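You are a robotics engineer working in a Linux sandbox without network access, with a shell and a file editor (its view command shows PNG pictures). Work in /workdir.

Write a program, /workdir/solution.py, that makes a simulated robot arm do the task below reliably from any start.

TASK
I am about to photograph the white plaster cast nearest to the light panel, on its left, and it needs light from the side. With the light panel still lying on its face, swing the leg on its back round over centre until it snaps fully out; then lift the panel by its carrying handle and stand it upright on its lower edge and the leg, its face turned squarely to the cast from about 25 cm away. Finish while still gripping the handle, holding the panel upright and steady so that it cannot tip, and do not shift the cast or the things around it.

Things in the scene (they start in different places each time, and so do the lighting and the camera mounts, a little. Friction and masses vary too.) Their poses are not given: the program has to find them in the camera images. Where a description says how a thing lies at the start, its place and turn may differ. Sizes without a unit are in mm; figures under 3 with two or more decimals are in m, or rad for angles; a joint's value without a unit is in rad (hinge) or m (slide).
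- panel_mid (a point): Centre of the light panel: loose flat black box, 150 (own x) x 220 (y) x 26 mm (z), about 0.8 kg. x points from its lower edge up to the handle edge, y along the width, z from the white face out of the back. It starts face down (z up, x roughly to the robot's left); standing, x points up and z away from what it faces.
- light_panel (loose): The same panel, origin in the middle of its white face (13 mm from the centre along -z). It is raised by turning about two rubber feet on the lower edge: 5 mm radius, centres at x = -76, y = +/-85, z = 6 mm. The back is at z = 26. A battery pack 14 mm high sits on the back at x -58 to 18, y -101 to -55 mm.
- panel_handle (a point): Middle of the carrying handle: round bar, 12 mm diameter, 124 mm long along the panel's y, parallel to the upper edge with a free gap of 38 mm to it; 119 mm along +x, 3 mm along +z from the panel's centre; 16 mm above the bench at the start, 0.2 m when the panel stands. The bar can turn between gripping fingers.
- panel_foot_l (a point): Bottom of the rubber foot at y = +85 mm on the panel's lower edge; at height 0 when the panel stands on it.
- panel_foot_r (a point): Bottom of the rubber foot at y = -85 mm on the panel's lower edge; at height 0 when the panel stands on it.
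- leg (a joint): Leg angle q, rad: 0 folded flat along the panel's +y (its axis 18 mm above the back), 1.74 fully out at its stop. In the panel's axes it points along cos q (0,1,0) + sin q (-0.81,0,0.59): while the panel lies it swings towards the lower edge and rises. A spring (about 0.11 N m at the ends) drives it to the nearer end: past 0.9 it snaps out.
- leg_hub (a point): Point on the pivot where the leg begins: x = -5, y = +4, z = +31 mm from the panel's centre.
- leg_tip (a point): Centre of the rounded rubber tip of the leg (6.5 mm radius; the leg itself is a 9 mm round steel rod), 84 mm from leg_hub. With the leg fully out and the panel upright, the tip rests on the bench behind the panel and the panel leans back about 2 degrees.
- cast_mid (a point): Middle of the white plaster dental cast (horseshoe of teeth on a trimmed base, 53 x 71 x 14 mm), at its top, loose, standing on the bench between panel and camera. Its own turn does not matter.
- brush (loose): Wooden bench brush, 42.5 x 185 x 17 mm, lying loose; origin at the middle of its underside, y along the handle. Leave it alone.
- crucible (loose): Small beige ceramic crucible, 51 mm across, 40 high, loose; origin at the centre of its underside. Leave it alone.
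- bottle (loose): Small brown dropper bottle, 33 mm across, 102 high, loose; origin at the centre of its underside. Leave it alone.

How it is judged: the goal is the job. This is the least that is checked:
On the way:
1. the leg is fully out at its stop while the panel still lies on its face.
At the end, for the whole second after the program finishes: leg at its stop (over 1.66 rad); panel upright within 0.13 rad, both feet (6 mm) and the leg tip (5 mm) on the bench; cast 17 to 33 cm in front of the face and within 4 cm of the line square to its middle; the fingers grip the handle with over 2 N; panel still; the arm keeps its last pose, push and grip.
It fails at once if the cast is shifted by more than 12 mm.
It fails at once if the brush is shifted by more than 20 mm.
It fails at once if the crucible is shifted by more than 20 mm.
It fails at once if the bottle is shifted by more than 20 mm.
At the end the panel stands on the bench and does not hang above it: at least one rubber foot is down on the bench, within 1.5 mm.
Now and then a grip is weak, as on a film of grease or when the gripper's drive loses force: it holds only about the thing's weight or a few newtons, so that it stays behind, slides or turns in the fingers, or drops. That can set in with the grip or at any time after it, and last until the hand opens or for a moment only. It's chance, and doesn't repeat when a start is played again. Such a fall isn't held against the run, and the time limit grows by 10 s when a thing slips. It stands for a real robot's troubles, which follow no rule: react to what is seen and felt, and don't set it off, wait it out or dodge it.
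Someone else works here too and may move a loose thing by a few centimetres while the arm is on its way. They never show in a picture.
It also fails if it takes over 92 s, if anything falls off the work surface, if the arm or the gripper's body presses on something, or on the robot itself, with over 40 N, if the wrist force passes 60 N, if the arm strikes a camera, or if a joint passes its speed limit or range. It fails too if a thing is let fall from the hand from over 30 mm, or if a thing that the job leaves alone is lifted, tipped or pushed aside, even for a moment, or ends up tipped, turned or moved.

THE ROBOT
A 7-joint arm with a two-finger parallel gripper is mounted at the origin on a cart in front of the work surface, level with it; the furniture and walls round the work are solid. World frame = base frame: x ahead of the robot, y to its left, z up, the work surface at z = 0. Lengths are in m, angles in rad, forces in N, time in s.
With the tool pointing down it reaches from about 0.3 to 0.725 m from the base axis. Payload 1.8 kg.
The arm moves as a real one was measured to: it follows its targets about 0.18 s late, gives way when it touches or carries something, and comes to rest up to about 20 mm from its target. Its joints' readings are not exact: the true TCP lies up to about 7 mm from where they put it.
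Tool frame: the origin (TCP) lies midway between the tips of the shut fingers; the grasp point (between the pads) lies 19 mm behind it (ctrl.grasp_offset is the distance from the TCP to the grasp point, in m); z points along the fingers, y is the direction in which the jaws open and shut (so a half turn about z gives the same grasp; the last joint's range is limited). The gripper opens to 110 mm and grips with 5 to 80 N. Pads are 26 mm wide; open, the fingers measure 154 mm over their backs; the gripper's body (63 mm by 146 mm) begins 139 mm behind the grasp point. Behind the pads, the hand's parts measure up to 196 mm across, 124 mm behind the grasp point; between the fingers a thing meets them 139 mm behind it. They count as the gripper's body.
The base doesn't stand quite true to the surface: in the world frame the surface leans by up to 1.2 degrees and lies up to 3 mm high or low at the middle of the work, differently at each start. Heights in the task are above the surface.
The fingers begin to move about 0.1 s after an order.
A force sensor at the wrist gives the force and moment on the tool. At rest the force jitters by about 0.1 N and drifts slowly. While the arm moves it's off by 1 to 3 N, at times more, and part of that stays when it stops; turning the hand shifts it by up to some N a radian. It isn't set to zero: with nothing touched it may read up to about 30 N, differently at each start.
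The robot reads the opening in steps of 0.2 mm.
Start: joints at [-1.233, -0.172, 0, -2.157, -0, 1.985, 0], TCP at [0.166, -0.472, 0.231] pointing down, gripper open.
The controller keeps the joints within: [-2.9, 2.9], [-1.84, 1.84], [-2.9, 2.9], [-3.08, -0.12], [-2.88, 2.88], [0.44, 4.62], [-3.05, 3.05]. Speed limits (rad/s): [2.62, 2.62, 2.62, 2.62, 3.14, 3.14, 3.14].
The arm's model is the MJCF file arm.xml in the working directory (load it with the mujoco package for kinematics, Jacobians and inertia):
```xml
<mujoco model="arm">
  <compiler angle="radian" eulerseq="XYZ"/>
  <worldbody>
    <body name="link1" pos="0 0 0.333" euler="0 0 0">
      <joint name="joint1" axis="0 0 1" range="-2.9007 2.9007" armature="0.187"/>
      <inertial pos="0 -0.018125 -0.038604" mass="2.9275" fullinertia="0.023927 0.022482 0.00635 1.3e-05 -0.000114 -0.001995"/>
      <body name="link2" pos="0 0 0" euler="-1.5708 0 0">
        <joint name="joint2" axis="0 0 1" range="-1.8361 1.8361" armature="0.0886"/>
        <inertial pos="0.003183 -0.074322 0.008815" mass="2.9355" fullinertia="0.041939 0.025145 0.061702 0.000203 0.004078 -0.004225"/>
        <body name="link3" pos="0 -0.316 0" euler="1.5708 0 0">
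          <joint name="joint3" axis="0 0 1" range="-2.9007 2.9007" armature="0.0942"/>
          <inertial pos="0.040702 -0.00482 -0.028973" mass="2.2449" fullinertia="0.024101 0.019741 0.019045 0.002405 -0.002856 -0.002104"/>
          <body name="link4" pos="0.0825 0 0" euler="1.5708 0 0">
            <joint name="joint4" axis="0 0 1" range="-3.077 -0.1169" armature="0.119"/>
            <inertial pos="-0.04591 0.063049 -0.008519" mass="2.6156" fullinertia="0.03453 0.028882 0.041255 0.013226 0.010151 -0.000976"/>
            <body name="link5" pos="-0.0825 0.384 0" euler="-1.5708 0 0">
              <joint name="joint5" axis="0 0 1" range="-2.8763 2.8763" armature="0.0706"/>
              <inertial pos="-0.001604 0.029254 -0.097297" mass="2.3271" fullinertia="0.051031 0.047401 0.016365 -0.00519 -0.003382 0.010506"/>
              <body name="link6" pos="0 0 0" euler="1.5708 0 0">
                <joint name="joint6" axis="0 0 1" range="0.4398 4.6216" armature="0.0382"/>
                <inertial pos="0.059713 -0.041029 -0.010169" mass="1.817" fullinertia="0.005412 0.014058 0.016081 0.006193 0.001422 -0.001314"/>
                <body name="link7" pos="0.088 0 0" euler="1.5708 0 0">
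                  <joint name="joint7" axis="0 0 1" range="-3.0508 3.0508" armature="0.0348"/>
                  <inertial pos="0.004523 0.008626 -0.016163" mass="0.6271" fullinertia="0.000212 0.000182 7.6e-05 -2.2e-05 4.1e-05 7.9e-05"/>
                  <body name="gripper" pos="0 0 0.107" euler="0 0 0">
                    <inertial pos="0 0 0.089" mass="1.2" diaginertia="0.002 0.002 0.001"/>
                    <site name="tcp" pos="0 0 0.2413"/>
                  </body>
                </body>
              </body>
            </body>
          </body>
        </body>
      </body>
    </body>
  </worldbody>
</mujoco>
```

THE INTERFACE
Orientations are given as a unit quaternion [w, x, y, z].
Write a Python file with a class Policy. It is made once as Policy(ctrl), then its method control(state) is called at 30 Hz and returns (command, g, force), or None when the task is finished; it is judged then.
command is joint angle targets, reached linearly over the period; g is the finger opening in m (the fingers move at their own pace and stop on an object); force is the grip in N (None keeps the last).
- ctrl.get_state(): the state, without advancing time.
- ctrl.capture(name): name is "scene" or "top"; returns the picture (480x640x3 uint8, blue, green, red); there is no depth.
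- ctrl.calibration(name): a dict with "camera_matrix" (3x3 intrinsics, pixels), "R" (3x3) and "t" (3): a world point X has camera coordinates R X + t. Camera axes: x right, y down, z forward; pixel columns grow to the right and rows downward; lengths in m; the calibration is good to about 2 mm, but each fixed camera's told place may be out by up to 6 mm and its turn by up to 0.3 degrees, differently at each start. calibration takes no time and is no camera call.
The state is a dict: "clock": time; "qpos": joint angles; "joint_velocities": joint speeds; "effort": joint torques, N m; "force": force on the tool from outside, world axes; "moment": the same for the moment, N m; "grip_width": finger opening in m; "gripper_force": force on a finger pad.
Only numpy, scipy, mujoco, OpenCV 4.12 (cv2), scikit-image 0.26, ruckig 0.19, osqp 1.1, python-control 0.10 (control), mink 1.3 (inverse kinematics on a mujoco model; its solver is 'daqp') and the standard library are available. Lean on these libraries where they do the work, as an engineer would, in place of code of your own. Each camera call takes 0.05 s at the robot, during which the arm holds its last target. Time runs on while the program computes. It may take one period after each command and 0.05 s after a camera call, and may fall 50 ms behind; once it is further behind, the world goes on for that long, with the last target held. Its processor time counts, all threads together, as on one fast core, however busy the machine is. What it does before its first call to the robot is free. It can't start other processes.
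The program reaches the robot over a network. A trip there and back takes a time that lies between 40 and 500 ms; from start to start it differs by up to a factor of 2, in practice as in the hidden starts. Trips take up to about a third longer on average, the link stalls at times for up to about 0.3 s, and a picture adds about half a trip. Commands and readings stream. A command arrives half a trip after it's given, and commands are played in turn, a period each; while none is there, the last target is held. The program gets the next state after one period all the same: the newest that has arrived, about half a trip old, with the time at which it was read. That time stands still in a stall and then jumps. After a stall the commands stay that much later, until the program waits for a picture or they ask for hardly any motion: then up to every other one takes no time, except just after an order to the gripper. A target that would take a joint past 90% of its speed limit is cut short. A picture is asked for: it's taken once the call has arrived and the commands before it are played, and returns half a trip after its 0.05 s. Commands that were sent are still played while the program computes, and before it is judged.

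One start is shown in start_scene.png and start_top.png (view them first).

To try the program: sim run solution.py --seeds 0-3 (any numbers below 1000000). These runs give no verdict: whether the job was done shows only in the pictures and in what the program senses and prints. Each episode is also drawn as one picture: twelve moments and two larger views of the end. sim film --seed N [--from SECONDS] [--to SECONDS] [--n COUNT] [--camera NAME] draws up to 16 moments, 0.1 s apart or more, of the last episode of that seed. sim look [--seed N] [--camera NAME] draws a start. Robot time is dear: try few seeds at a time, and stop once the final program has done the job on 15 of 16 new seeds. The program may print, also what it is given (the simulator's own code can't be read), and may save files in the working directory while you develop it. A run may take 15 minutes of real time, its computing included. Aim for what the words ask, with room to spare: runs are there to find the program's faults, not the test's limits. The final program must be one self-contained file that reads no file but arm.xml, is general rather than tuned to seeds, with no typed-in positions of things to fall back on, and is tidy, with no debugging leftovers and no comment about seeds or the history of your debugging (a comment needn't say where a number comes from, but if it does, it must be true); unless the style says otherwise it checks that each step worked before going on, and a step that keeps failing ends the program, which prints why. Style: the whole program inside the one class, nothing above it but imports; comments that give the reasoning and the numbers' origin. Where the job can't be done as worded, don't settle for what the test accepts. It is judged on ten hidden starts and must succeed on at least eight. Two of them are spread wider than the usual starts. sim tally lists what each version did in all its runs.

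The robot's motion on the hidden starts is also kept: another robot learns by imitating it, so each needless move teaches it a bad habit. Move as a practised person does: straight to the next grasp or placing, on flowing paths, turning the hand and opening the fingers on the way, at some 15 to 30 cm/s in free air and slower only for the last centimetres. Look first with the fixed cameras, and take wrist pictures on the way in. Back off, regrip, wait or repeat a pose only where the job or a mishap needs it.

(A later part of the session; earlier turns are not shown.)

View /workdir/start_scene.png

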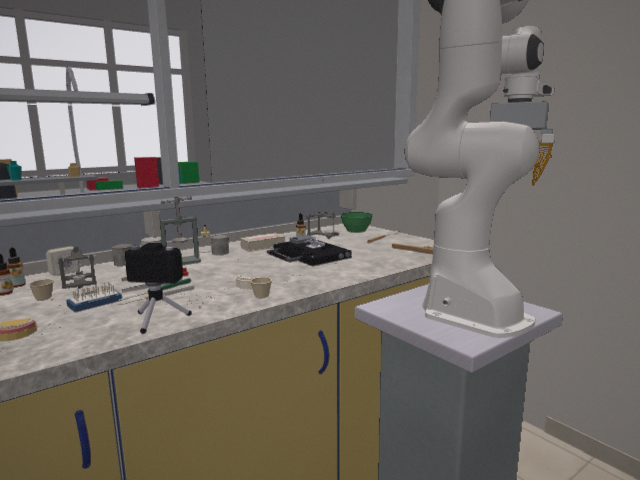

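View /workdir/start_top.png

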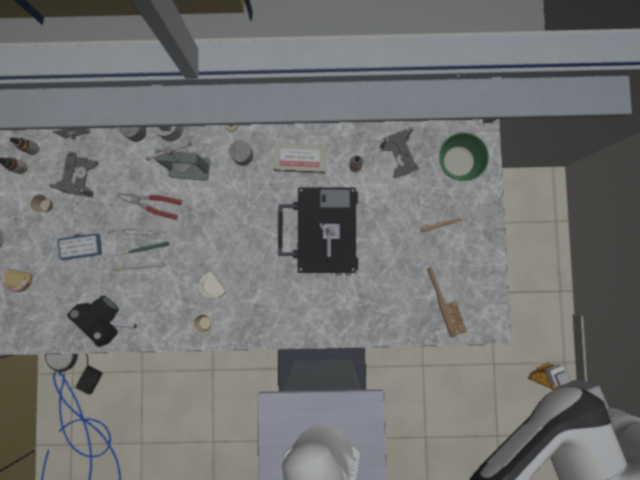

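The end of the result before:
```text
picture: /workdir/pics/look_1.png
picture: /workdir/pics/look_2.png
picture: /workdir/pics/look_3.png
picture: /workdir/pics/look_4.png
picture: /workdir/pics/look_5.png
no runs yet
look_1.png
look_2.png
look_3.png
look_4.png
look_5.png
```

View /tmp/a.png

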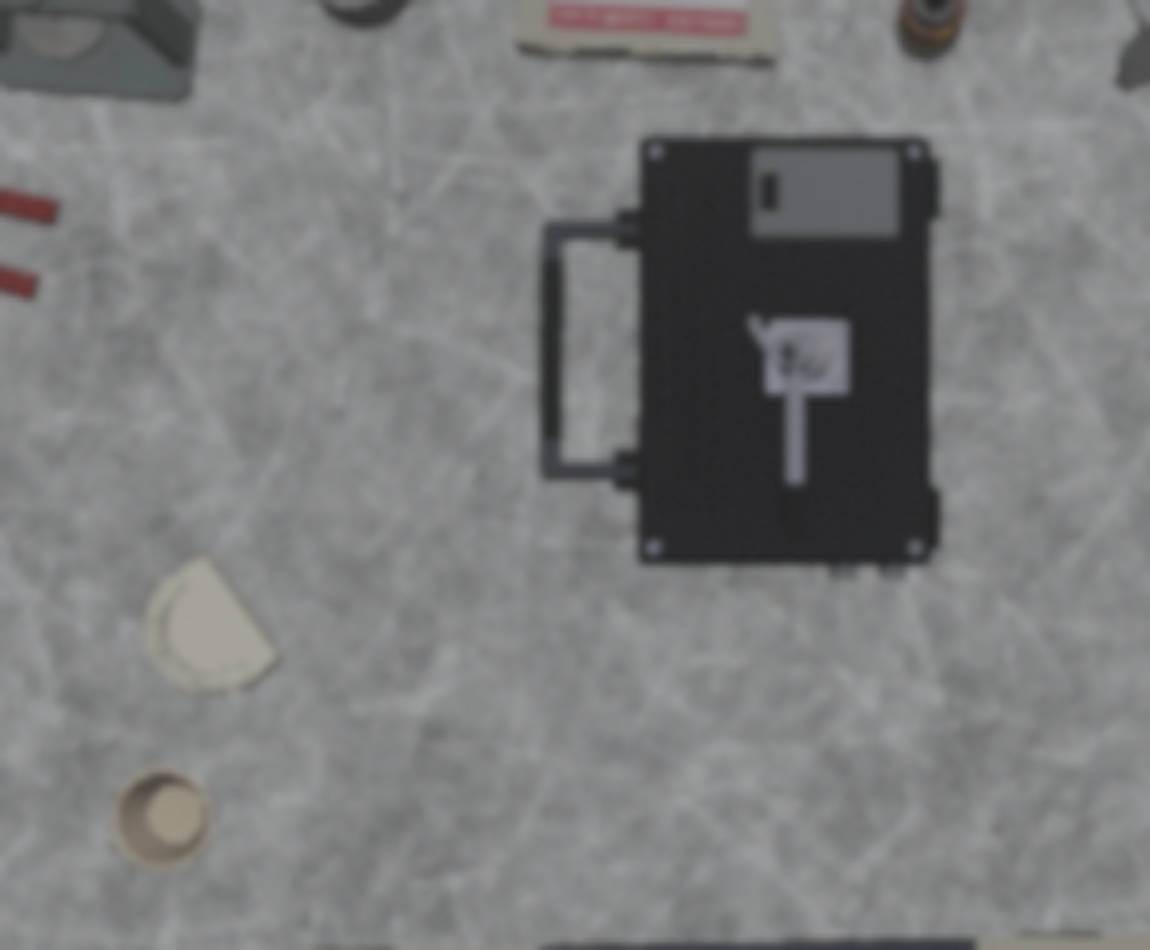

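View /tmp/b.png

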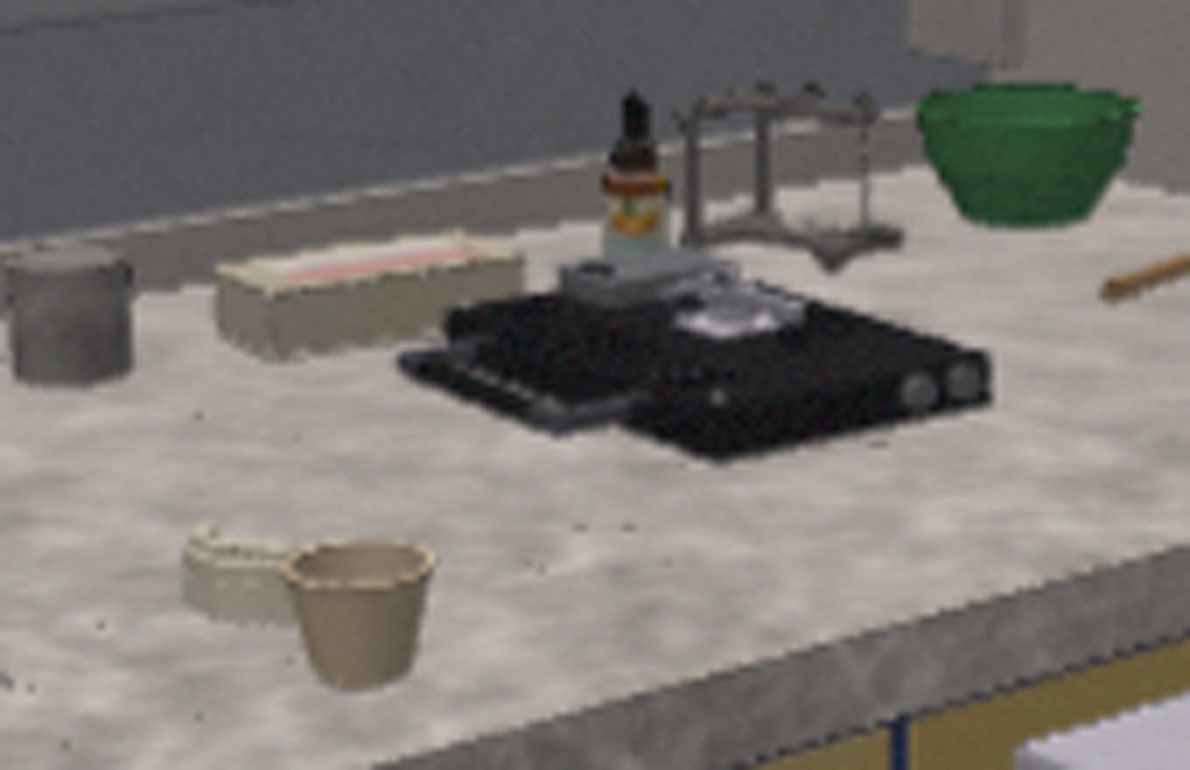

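```bash
cd /workdir; python3 -c "
import cv2,numpy as np
ims=[cv2.imread(f'pics/look_{i}.png') for i in range(1,6)]
print([i.shape for i in ims])
cv2.imwrite('/tmp/a.png',np.vstack([np.hstack(ims[:2]),np.hstack(ims[2:4])]))"
```

View /tmp/a.png

```text
[(480, 640, 3), (480, 640, 3), (480, 640, 3), (480, 640, 3), (480, 640, 3)]
```

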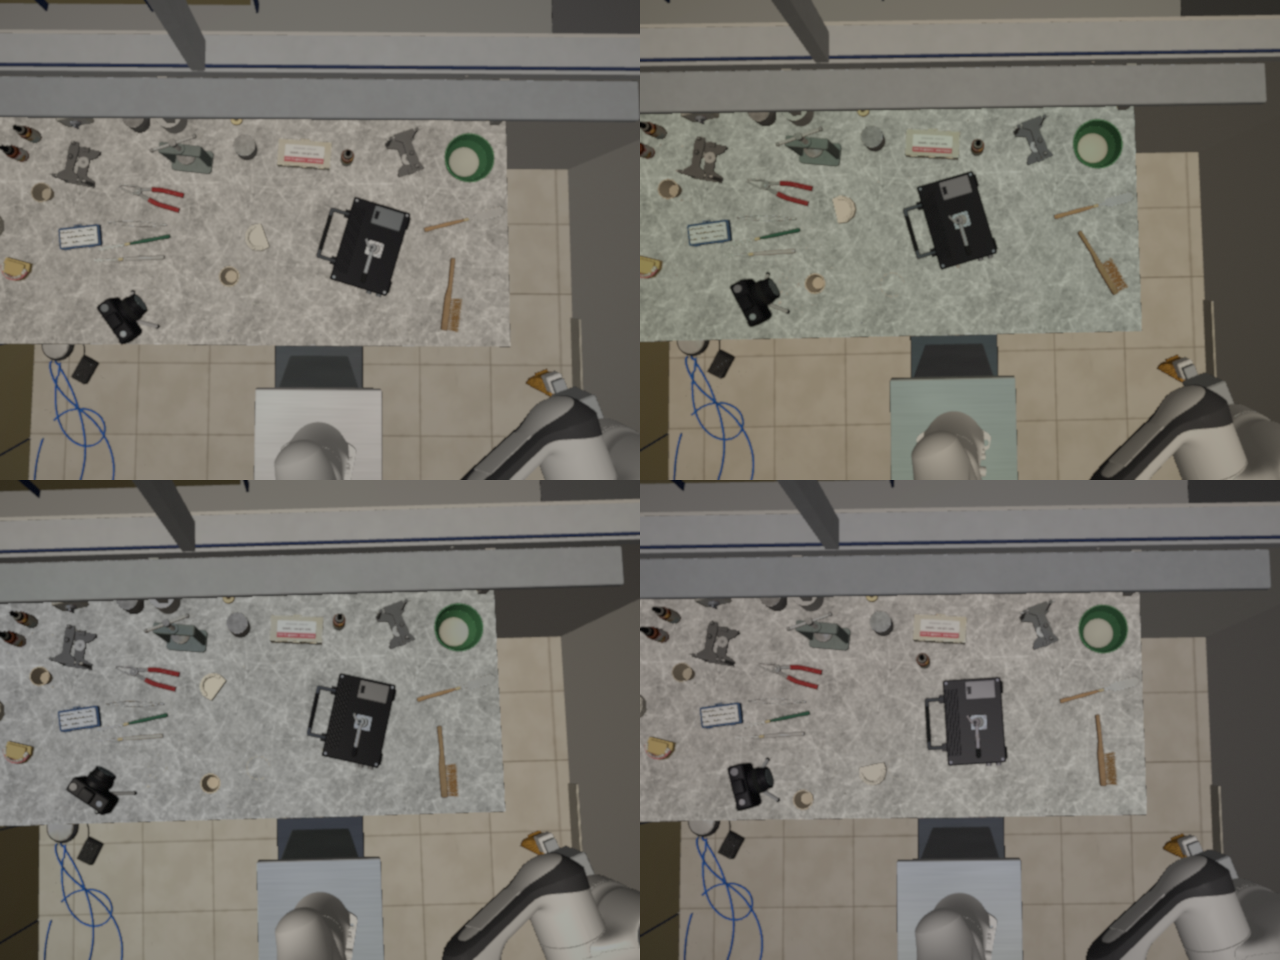

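```bash
cd /workdir; mkdir -p dev/data; cat > dev/probe.py <<'E'
import numpy as np, pickle, hashlib
class Policy:
    def __init__(s,ctrl): s.c=ctrl
    def control(s,st):
        d={'st':st}
        for n in('top','scene'):
            d[n]=s.c.capture(n); d[n+'_cal']=s.c.calibration(n); print(n,s.c.get_state()['clock'])
        k=hashlib.md5(np.array(d['top_cal']['t']).tobytes()).hexdigest()[:6]
        pickle.dump(d,open(f'/workdir/dev/data/p_{k}.pkl','wb'))
        print(k,s.c.grasp_offset,st)
        for n in('top','scene'):
            c=d[n+'_cal']; print(n,np.round(-np.array(c['R']).T@c['t'],3),np.round(c['camera_matrix'],1).tolist())
        return None
E
time sim run dev/probe.py --seeds 0-7; ls dev/data
```

```text
seed 0: ran (1.82 s)
  peaks (forces smoothed over 0.04 s; joint_speed as a share of its limit): {'wrist_N': 0.08, 'joint_speed': 0.0}
  printed:
    top 0.1833
    scene 0.4333
    5d95a0 0.0189 {'clock': 0.0, 'qpos': array([-1.23300560e+00, -1.71755392e-01,  1.07359440e-05, -2.15892837e+00,
           -5.42445415e-08,  1.98501503e+00,  1.03992067e-05]), 'joint_velocities': array([-0.00114769, -0.00074553, -0.00095359, -0.00020614,  0.00053087,
            0.00247565,  0.00038554]), 'effort': array([ -0.09464028, -26.86077003,  -0.26855845,  25.47320896,
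             0.72827167,   2.74848936,   0.02825298]), 'force': array([ 2.56323812,  4.94276726, -8.2801698 ]), 'moment': array([ 0.1566273 , -0.01007982,  0.03993321]), 'gripper_force': 0.0, 'grip_width': 0.1105}
    top [ 0.447 -0.015  1.372] [[533.5, 0.0, 320.0], [0.0, 533.5, 231.9], [0.0, 0.0, 1.0]]
    scene [-0.542  0.78   0.368] [[452.6, 0.0, 312.3], [0.0, 452.6, 235.3], [0.0, 0.0, 1.0]]
seed 1: ran (1.7 s)
  peaks (forces smoothed over 0.04 s; joint_speed as a share of its limit): {'wrist_N': 0.05, 'joint_speed': 0.0}
  printed:
    top 0.15
    scene 0.3583
    cfcd6f 0.0189 {'clock': 0.0, 'qpos': array([-1.23299880e+00, -1.71761567e-01,  1.36737070e-06, -2.15894773e+00,
            1.82805443e-06,  1.98503563e+00, -2.77406008e-06]), 'joint_velocities': array([-0.00111028,  0.00024061,  0.00101247,  0.00112004,  0.00050886,
            0.00128603,  0.0006179 ]), 'effort': array([  0.43273198, -27.03111362,   0.35041352,  25.4408015 ,
             0.76575063,   2.73219031,   0.02790343]), 'force': array([ 0.74054206, -4.70051707, -2.13484167]), 'moment': array([ 0.01519087, -0.01232075,  0.01048036]), 'gripper_force': 0.0, 'grip_width': 0.1105}
    top [ 0.469 -0.009  1.366] [[533.5, 0.0, 320.0], [0.0, 533.5, 231.9], [0.0, 0.0, 1.0]]
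    scene [-0.519  0.802  0.375] [[452.6, 0.0, 312.3], [0.0, 452.6, 235.3], [0.0, 0.0, 1.0]]
seed 2: ran (1.8 s)
  peaks (forces smoothed over 0.04 s; joint_speed as a share of its limit): {'wrist_N': 0.05, 'joint_speed': 0.0}
  printed:
    top 0.1833
    scene 0.4333
    fe2252 0.0189 {'clock': 0.0, 'qpos': array([-1.23298560e+00, -1.71746346e-01,  1.32879528e-05, -2.15892633e+00,
           -5.63562561e-06,  1.98503785e+00,  1.59795498e-06]), 'joint_velocities': array([ 0.00066471,  0.00014567,  0.00133646, -0.00112193,  0.00103264,
            0.00033254,  0.0001293 ]), 'effort': array([-2.20358602e-01, -2.68208368e+01, -4.23109757e-01,  2.54805588e+01,
            7.22979212e-01,  2.75295942e+00,  2.02141157e-02]), 'force': array([-0.19150164, -1.80069986, -7.10273959]), 'moment': array([ 0.04372477, -0.10066759,  0.02259338]), 'gripper_force': 0.0, 'grip_width': 0.1105}
    top [ 0.428 -0.037  1.393] [[533.5, 0.0, 320.0], [0.0, 533.5, 231.9], [0.0, 0.0, 1.0]]
    scene [-0.548  0.778  0.371] [[452.6, 0.0, 312.3], [0.0, 452.6, 235.3], [0.0, 0.0, 1.0]]
seed 3: ran (1.72 s)
  peaks (forces smoothed over 0.04 s; joint_speed as a share of its limit): {'wrist_N': 0.05, 'joint_speed': 0.0}
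  printed:
    top 0.1583
    scene 0.3667
    aaf4b6 0.0189 {'clock': 0.0, 'qpos': array([-1.23293914e+00, -1.71780023e-01,  9.40390101e-06, -2.15895662e+00,
            1.10771988e-05,  1.98503274e+00,  3.81796011e-06]), 'joint_velocities': array([ 2.70236412e-04,  6.45957938e-04,  1.20062666e-05, -8.59642471e-04,
            5.33101979e-05, -8.02016266e-04, -1.97650699e-04]), 'effort': array([ -0.5550133 , -27.19612642,  -0.81390673,  25.38558025,
             0.69656219,   2.71694703,   0.03185538]), 'force': array([ 2.32949683, -0.0123937 ,  0.21163311]), 'moment': array([-0.0049602 , -0.03452692,  0.01213495]), 'gripper_force': 0.0, 'grip_width': 0.1105}
    top [ 0.421 -0.026  1.384] [[533.5, 0.0, 320.0], [0.0, 533.5, 231.9], [0.0, 0.0, 1.0]]
    scene [-0.544  0.793  0.35 ] [[452.6, 0.0, 312.3], [0.0, 452.6, 235.3], [0.0, 0.0, 1.0]]
seed 4: ran (1.67 s)
  peaks (forces smoothed over 0.04 s; joint_speed as a share of its limit): {'wrist_N': 0.04, 'joint_speed': 0.0}
  printed:
    top 0.1333
    scene 0.3333
    c2170a 0.0189 {'clock': 0.0, 'qpos': array([-1.23299701e+00, -1.71771300e-01,  3.71930100e-06, -2.15894594e+00,
            3.27291695e-06,  1.98503281e+00, -1.08453167e-05]), 'joint_velocities': array([-4.92270036e-04, -1.52986636e-04, -5.24883698e-04,  7.84440589e-04,
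            3.70869432e-04,  7.04404523e-05, -1.97161706e-04]), 'effort': array([ 3.35997071e-01, -2.71594678e+01,  2.25899118e-01,  2.54091969e+01,
            7.49793133e-01,  2.72802981e+00,  1.82063665e-02]), 'force': array([-5.79416005, -0.48185819, -1.75422926]), 'moment': array([-0.01426289,  0.15021312,  0.05698471]), 'gripper_force': 0.0, 'grip_width': 0.1105}
    top [ 0.465 -0.006  1.365] [[533.5, 0.0, 320.0], [0.0, 533.5, 231.9], [0.0, 0.0, 1.0]]
    scene [-0.526  0.808  0.393] [[452.6, 0.0, 312.3], [0.0, 452.6, 235.3], [0.0, 0.0, 1.0]]
seed 5: ran (2.06 s)
  peaks (forces smoothed over 0.04 s; joint_speed as a share of its limit): {'wrist_N': 0.08, 'joint_speed': 0.0}
  printed:
    top 0.4167
    scene 0.6833
    3707f5 0.0189 {'clock': 0.0, 'qpos': array([-1.23299558e+00, -1.71742163e-01,  5.37999365e-06, -2.15892837e+00,
            4.32183247e-06,  1.98502175e+00, -1.30050273e-05]), 'joint_velocities': array([-0.0004845 , -0.00098771,  0.00011235,  0.00045003,  0.00065471,
           -0.00122936, -0.00119001]), 'effort': array([ -0.14701197, -26.69892723,  -0.33686284,  25.49764094,
             0.7237291 ,   2.76439336,   0.03118302]), 'force': array([ 1.13781524, -5.81613805, -1.13479285]), 'moment': array([-0.39496838, -0.04055165, -0.16852331]), 'gripper_force': 0.0, 'grip_width': 0.1105}
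    top [ 0.423 -0.035  1.392] [[533.5, 0.0, 320.0], [0.0, 533.5, 231.9], [0.0, 0.0, 1.0]]
    scene [-0.537  0.805  0.372] [[452.6, 0.0, 312.3], [0.0, 452.6, 235.3], [0.0, 0.0, 1.0]]
seed 6: ran (1.77 s)
  peaks (forces smoothed over 0.04 s; joint_speed as a share of its limit): {'wrist_N': 0.07, 'joint_speed': 0.0}
  printed:
    top 0.1667
    scene 0.4083
    338c26 0.0189 {'clock': 0.0, 'qpos': array([-1.23300602e+00, -1.71761432e-01,  1.73106826e-06, -2.15893762e+00,
           -7.87511710e-06,  1.98503837e+00, -1.27402847e-06]), 'joint_velocities': array([-1.85418124e-05, -4.02280147e-04, -2.87676777e-04,  5.28517169e-04,
            3.74879783e-04, -3.52188117e-04,  2.19820870e-04]), 'effort': array([ 3.38241408e-01, -2.69288887e+01,  2.26861127e-01,  2.54567553e+01,
            7.47494349e-01,  2.74469344e+00,  2.24797816e-02]), 'force': array([-2.58681613,  6.57243948,  0.73297324]), 'moment': array([ 0.20649133,  0.1027713 , -0.19171643]), 'gripper_force': 0.0, 'grip_width': 0.1105}
    top [ 0.45  -0.034  1.394] [[533.5, 0.0, 320.0], [0.0, 533.5, 231.9], [0.0, 0.0, 1.0]]
    scene [-0.518  0.811  0.402] [[452.6, 0.0, 312.3], [0.0, 452.6, 235.3], [0.0, 0.0, 1.0]]
seed 7: ran (1.73 s)
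  peaks (forces smoothed over 0.04 s; joint_speed as a share of its limit): {'wrist_N': 0.05, 'joint_speed': 0.0}
  printed:
    top 0.1583
    scene 0.375
    f34d80 0.0189 {'clock': 0.0, 'qpos': array([-1.23297478e+00, -1.71745969e-01,  9.06464332e-06, -2.15893992e+00,
            3.22622940e-06,  1.98502194e+00, -1.53341232e-06]), 'joint_velocities': array([ 0.00011589, -0.00043694,  0.0014669 , -0.00157045,  0.00048769,
            0.00041136, -0.00012807]), 'effort': array([ -0.37828119, -26.81589683,  -0.62910026,  25.4890201 ,
             0.70798402,   2.74494035,   0.02960717]), 'force': array([ 1.38027835, -4.61688669,  0.51316413]), 'moment': array([-0.11613727, -0.03336529, -0.03314495]), 'gripper_force': 0.0, 'grip_width': 0.1105}
    top [ 0.435 -0.022  1.361] [[533.5, 0.0, 320.0], [0.0, 533.5, 231.9], [0.0, 0.0, 1.0]]
    scene [-0.558  0.785  0.359] [[452.6, 0.0, 312.3], [0.0, 452.6, 235.3], [0.0, 0.0, 1.0]]
8 run
p_338c26.pkl
p_3707f5.pkl
p_5d95a0.pkl
p_aaf4b6.pkl
p_c2170a.pkl
p_cfcd6f.pkl
p_f34d80.pkl
p_fe2252.pkl

real	0m12.431s
user	0m0.044s
sys	0m0.021s
```

```bash
cd /workdir/dev; i=0; for k in 5d95a0 cfcd6f fe2252 aaf4b6 c2170a 3707f5 338c26 f34d80; do mv data/p_$k.pkl data/s$i.pkl; i=$((i+1)); done
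cat > util.py <<'E'
import numpy as np,cv2,pickle
def proj(c,X):
    p=(np.asarray(X)@np.array(c['R']).T+c['t'])@np.array(c['camera_matrix']).T
    return p[...,:2]/p[...,2:]
def ortho(im,c,z,x=(0.85,0.2),y=(0.6,-0.45),r=0.0015):
    xs=np.arange(x[0],x[1],-r);ys=np.arange(y[0],y[1],-r)
    X,Y=np.meshgrid(xs,ys,indexing='ij')
    uv=proj(c,np.dstack([X,Y,X*0+z])).astype('f4')
    return cv2.remap(im,uv[...,0],uv[...,1],cv2.INTER_CUBIC)
E
python3 -c "
from util import *
o=[]
for i in range(8):
    d=pickle.load(open(f'data/s{i}.pkl','rb'))
    a=ortho(d['top'],d['top_cal'],0.01)
    for x in np.arange(.3,.85,.1):
        for y in np.arange(-.4,.6,.1): cv2.circle(a,(int((0.6-y)/.0015),int((.85-x)/.0015)),2,(0,0,255) if abs(y)>.01 else (255,0,0),-1)
    o.append(a)
cv2.imwrite('/tmp/a.png',np.vstack([np.hstack(o[i:i+2]) for i in range(0,8,2)]))
"
```

View /tmp/a.png

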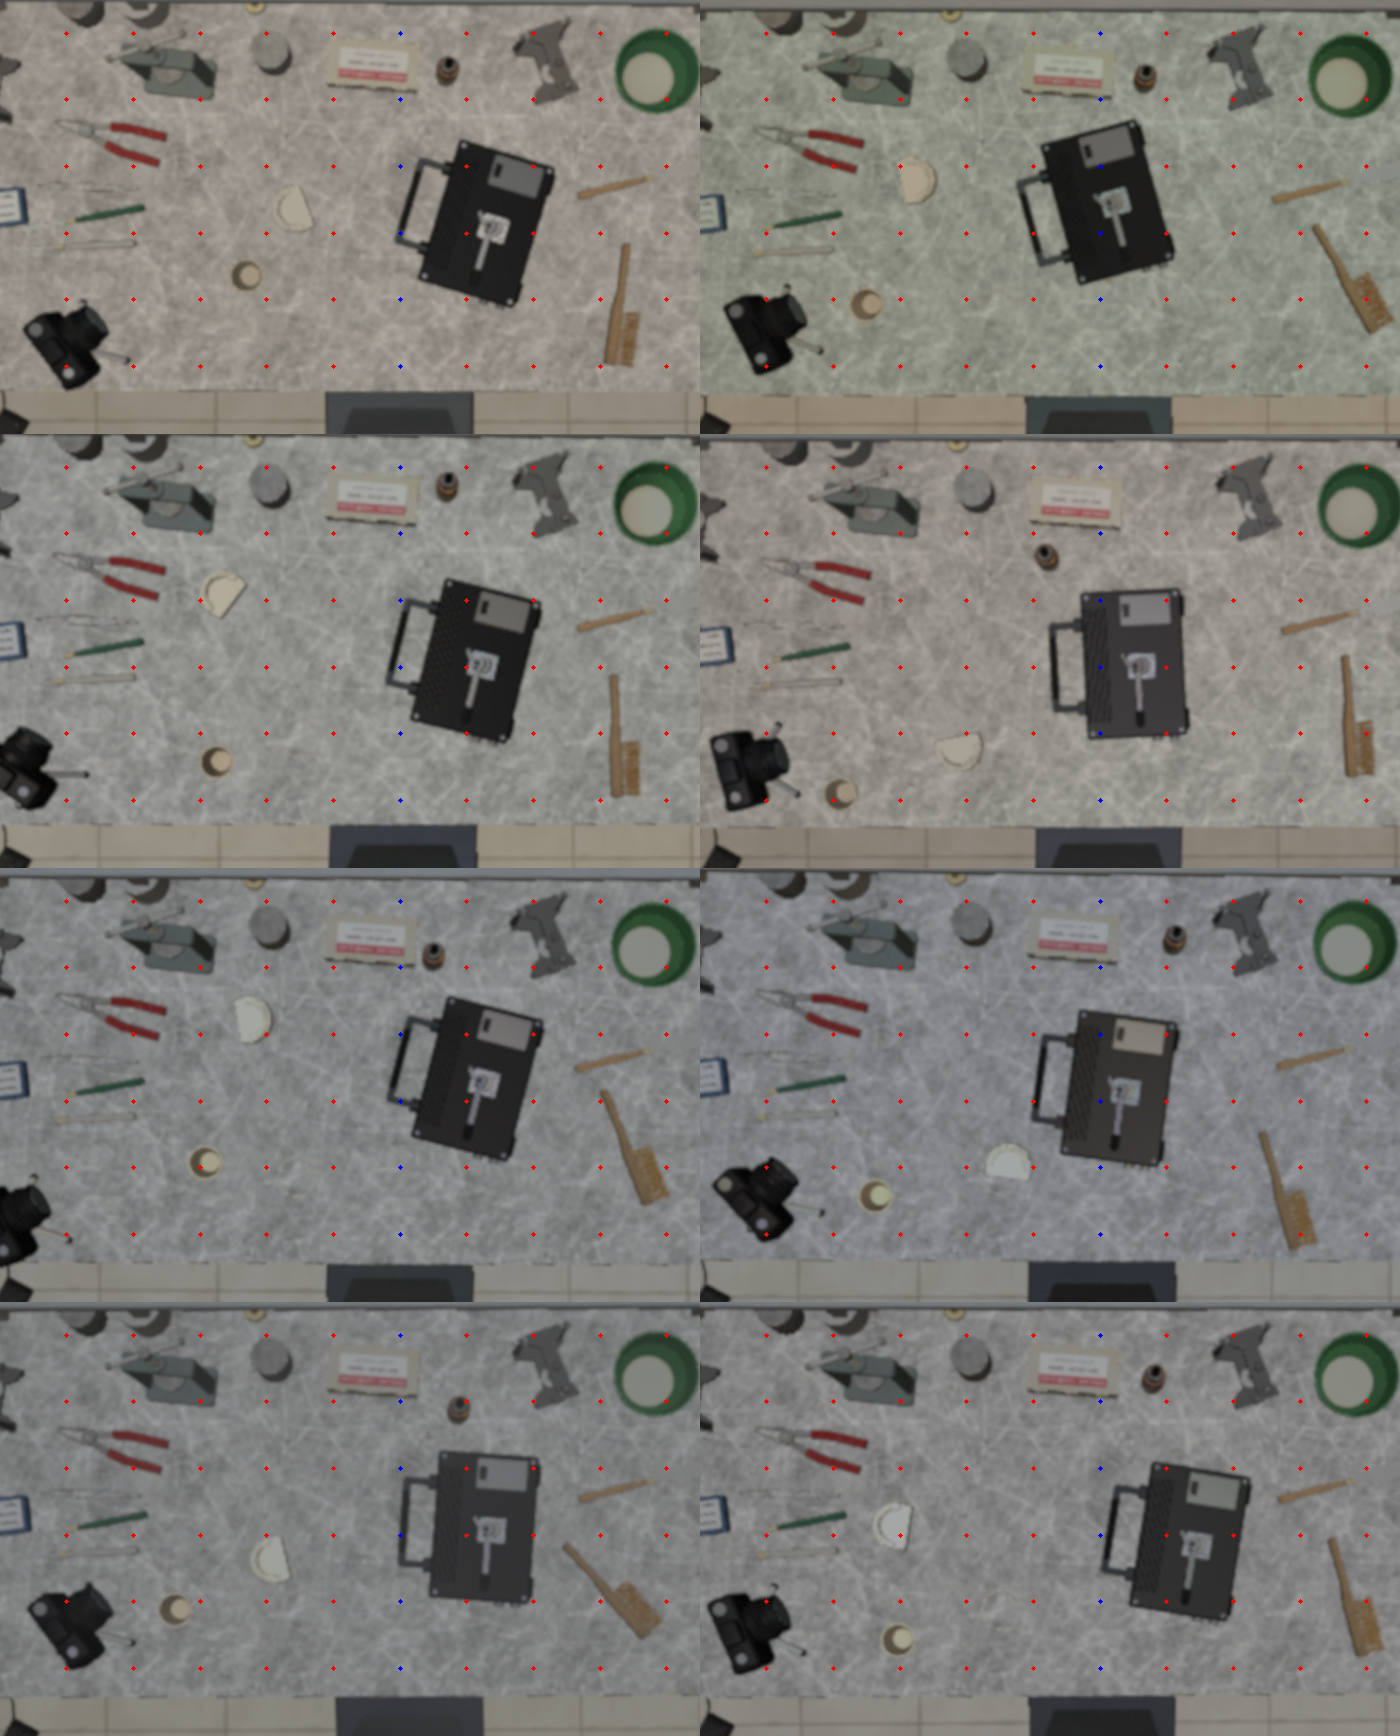

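```bash
cd /workdir; cat > dev/ident.py <<'E'
import numpy as np, pickle, mujoco
from scipy.spatial.transform import Rotation as Ro
class Policy:
    def __init__(s,ctrl):
        s.c=ctrl; s.m=mujoco.MjModel.from_xml_path('arm.xml'); s.d=mujoco.MjData(s.m); s.g=None; s.log=[]; s.pics=[]; s.w=0.11
    def fk(s,q):
        s.d.qpos[:]=q; mujoco.mj_kinematics(s.m,s.d); mujoco.mj_comPos(s.m,s.d)
        J=np.zeros((6,7)); mujoco.mj_jacSite(s.m,s.d,J[:3],J[3:],0)
        return s.d.site_xpos[0].copy(),s.d.site_xmat[0].reshape(3,3).copy(),J
    def ik(s,p,yaw,q):
        Rt=Ro.from_euler('z',yaw).as_matrix()@np.diag([1,-1,-1])
        for i in range(4):
            x,R,J=s.fk(q); e=np.r_[p-x,Ro.from_matrix(Rt@R.T).as_rotvec()]
            q=q+J.T@np.linalg.solve(J@J.T+1e-5*np.eye(6),e)
        return q
    def mv(s,p,yaw,T,hold=0.7):
        p0,R,_=s.fk(s.q); y0=np.arctan2(R[1,0],R[0,0]); n=int(T*30)
        for i in range(1,n+1+int(hold*30)):
            u=min(i/n,1); u=u**3*(10-15*u+6*u*u)
            s.q=s.ik(p0+(np.array(p)-p0)*u,y0+(yaw-y0)*u,s.q); yield
    def pic(s):
        s.pics.append(dict(top=s.c.capture('top'),scene=s.c.capture('scene'),st=s.c.get_state(),i=len(s.log)))
    def run(s):
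        s.q=s.st['qpos'].copy(); s.pic(); s.w=0.0
        yield from s.mv([.45,-.1,.13],0,2.5); s.pic()
        yield from s.mv([.45,-.1,.09],0,1.5)
        yield from s.mv([.48,-.16,.13],0,2); s.w=.04
        yield from s.mv([.55,.02,.13],-.3,1.2)
        yield from s.mv([.55,.02,.06],-.3,1.5); s.pic()
        yield from s.mv([.5,-.17,.2],-.3,2.5)
        yield from s.mv([.45,-.05,.21],.3,1.5); s.pic()
        yield from s.mv([.45,-.05,.19],.3,1.5)
        pickle.dump(dict(log=s.log,pics=s.pics,cal={n:s.c.calibration(n) for n in('top','scene')}),open('/workdir/dev/data/id.pkl','wb'))
    def control(s,st):
        s.st=st
        if s.g is None: s.g=s.run()
        try: next(s.g)
        except StopIteration: return None
        s.log.append((st,s.q.copy()))
        return s.q,s.w,20
E
sim run dev/ident.py --seeds 0; cd dev; python3 -c "
from util import *
d=pickle.load(open('data/id.pkl','rb'))
cv2.imwrite('/tmp/a.png',np.vstack([np.hstack([cv2.resize(p['top'][100:400,150:550],None,fx=2,fy=2),cv2.resize(p['scene'][130:280,230:430],None,fx=4,fy=4,interpolation=cv2.INTER_CUBIC)]) for p in d['pics'][1:]]))
"; python3 -c "import matplotlib; print(matplotlib.__version__)"
```

View /tmp/a.png

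```text
seed 0: ran (23.33 s)
  peaks (forces smoothed over 0.04 s; joint_speed as a share of its limit): {'wrist_N': 1.8, 'joint_speed': 0.36}
seed 0 drawn, picture: /workdir/pics/film_9_0.png
1 run
3.11.2
```

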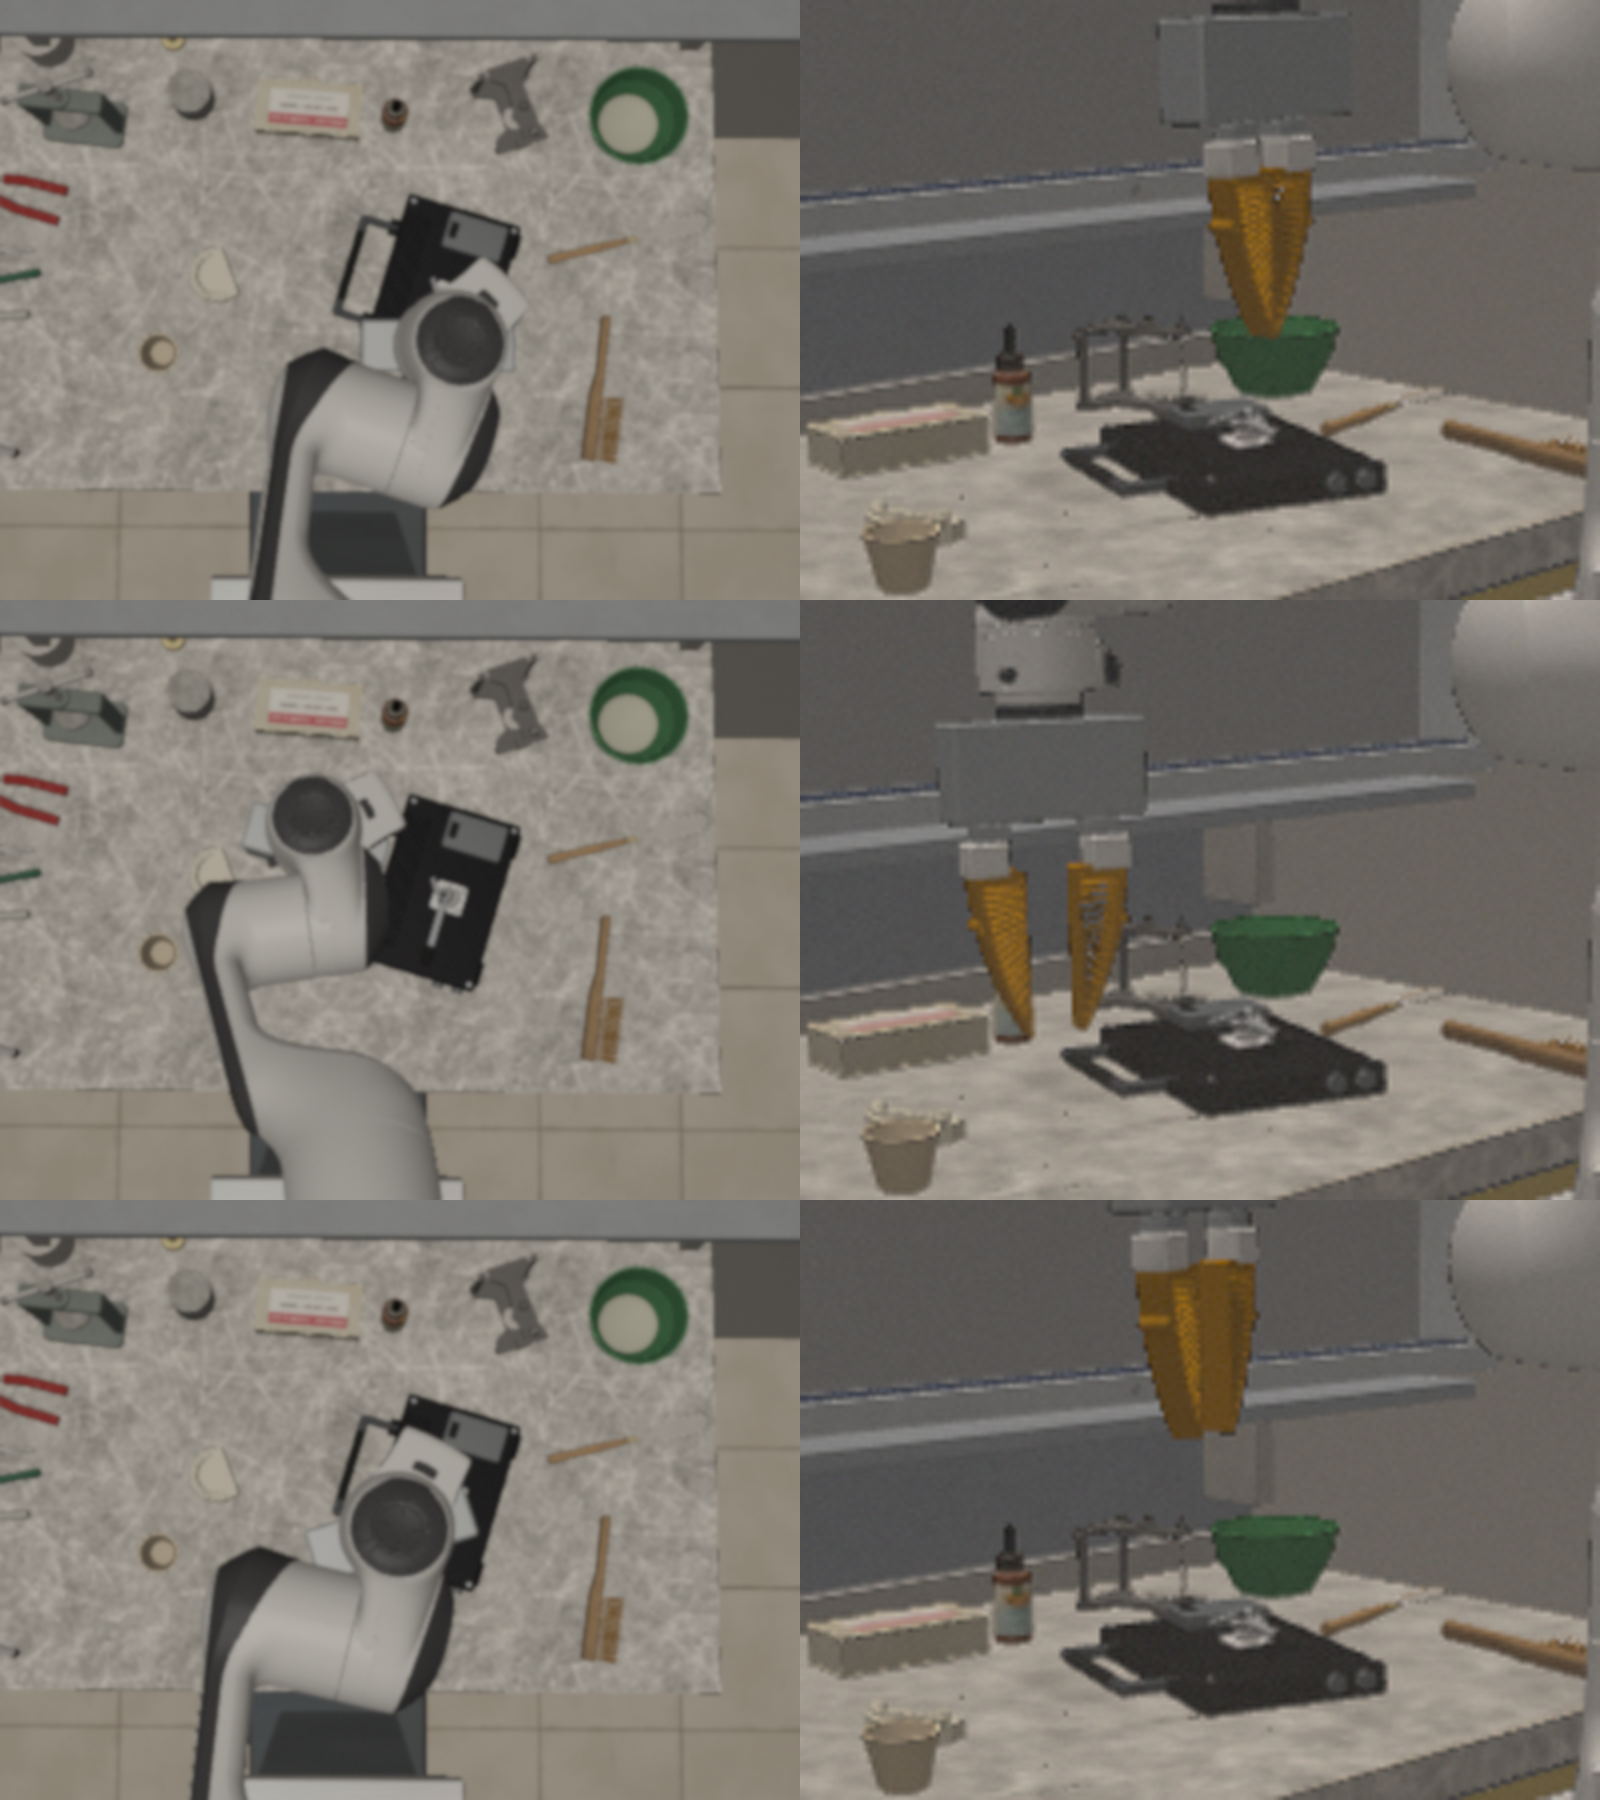

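```bash
cd /workdir/dev; cat > an_id.py <<'E'
from util import *
import matplotlib; matplotlib.use('Agg'); import matplotlib.pyplot as P, mujoco
d=pickle.load(open('data/id.pkl','rb')); L=d['log']
m=mujoco.MjModel.from_xml_path('../arm.xml'); D=mujoco.MjData(m)
t=np.array([l[0]['clock'] for l in L]); q=np.array([l[0]['qpos'] for l in L]); c=np.array([l[1] for l in L]); F=np.array([l[0]['force'] for l in L]); v=np.array([l[0]['joint_velocities'] for l in L]); e=np.array([l[0]['effort'] for l in L])
def fk(q):
    D.qpos[:]=q; mujoco.mj_forward(m,D); return np.r_[D.site_xpos[0],D.qfrc_bias]
A=np.array([fk(x) for x in q]);B=np.array([fk(x) for x in c])
f,a=P.subplots(8,2,figsize=(20,18))
for j in range(7):
    a[j,0].plot(t,c[:,j]-q[:,j]);a[j,0].plot(t,c[:,j]-q[:,j]-.3*v[:,j]);a[j,0].set_ylim(-.05,.05);a[j,0].grid(); a[j,1].plot(t,e[:,j]-A[:,3+j]);a[j,1].plot(t,v[:,j]*3);a[j,1].grid()
a[7,0].plot(t,(B-A)[:,:3]*1e3);a[7,0].set_ylim(-30,30);a[7,0].grid();a[7,1].plot(t,F-F[0])
P.tight_layout();P.savefig('/tmp/a.png',dpi=85)
E
python3 an_id.py
```

View /tmp/a.png

View /workdir/pics/film_9_0.png

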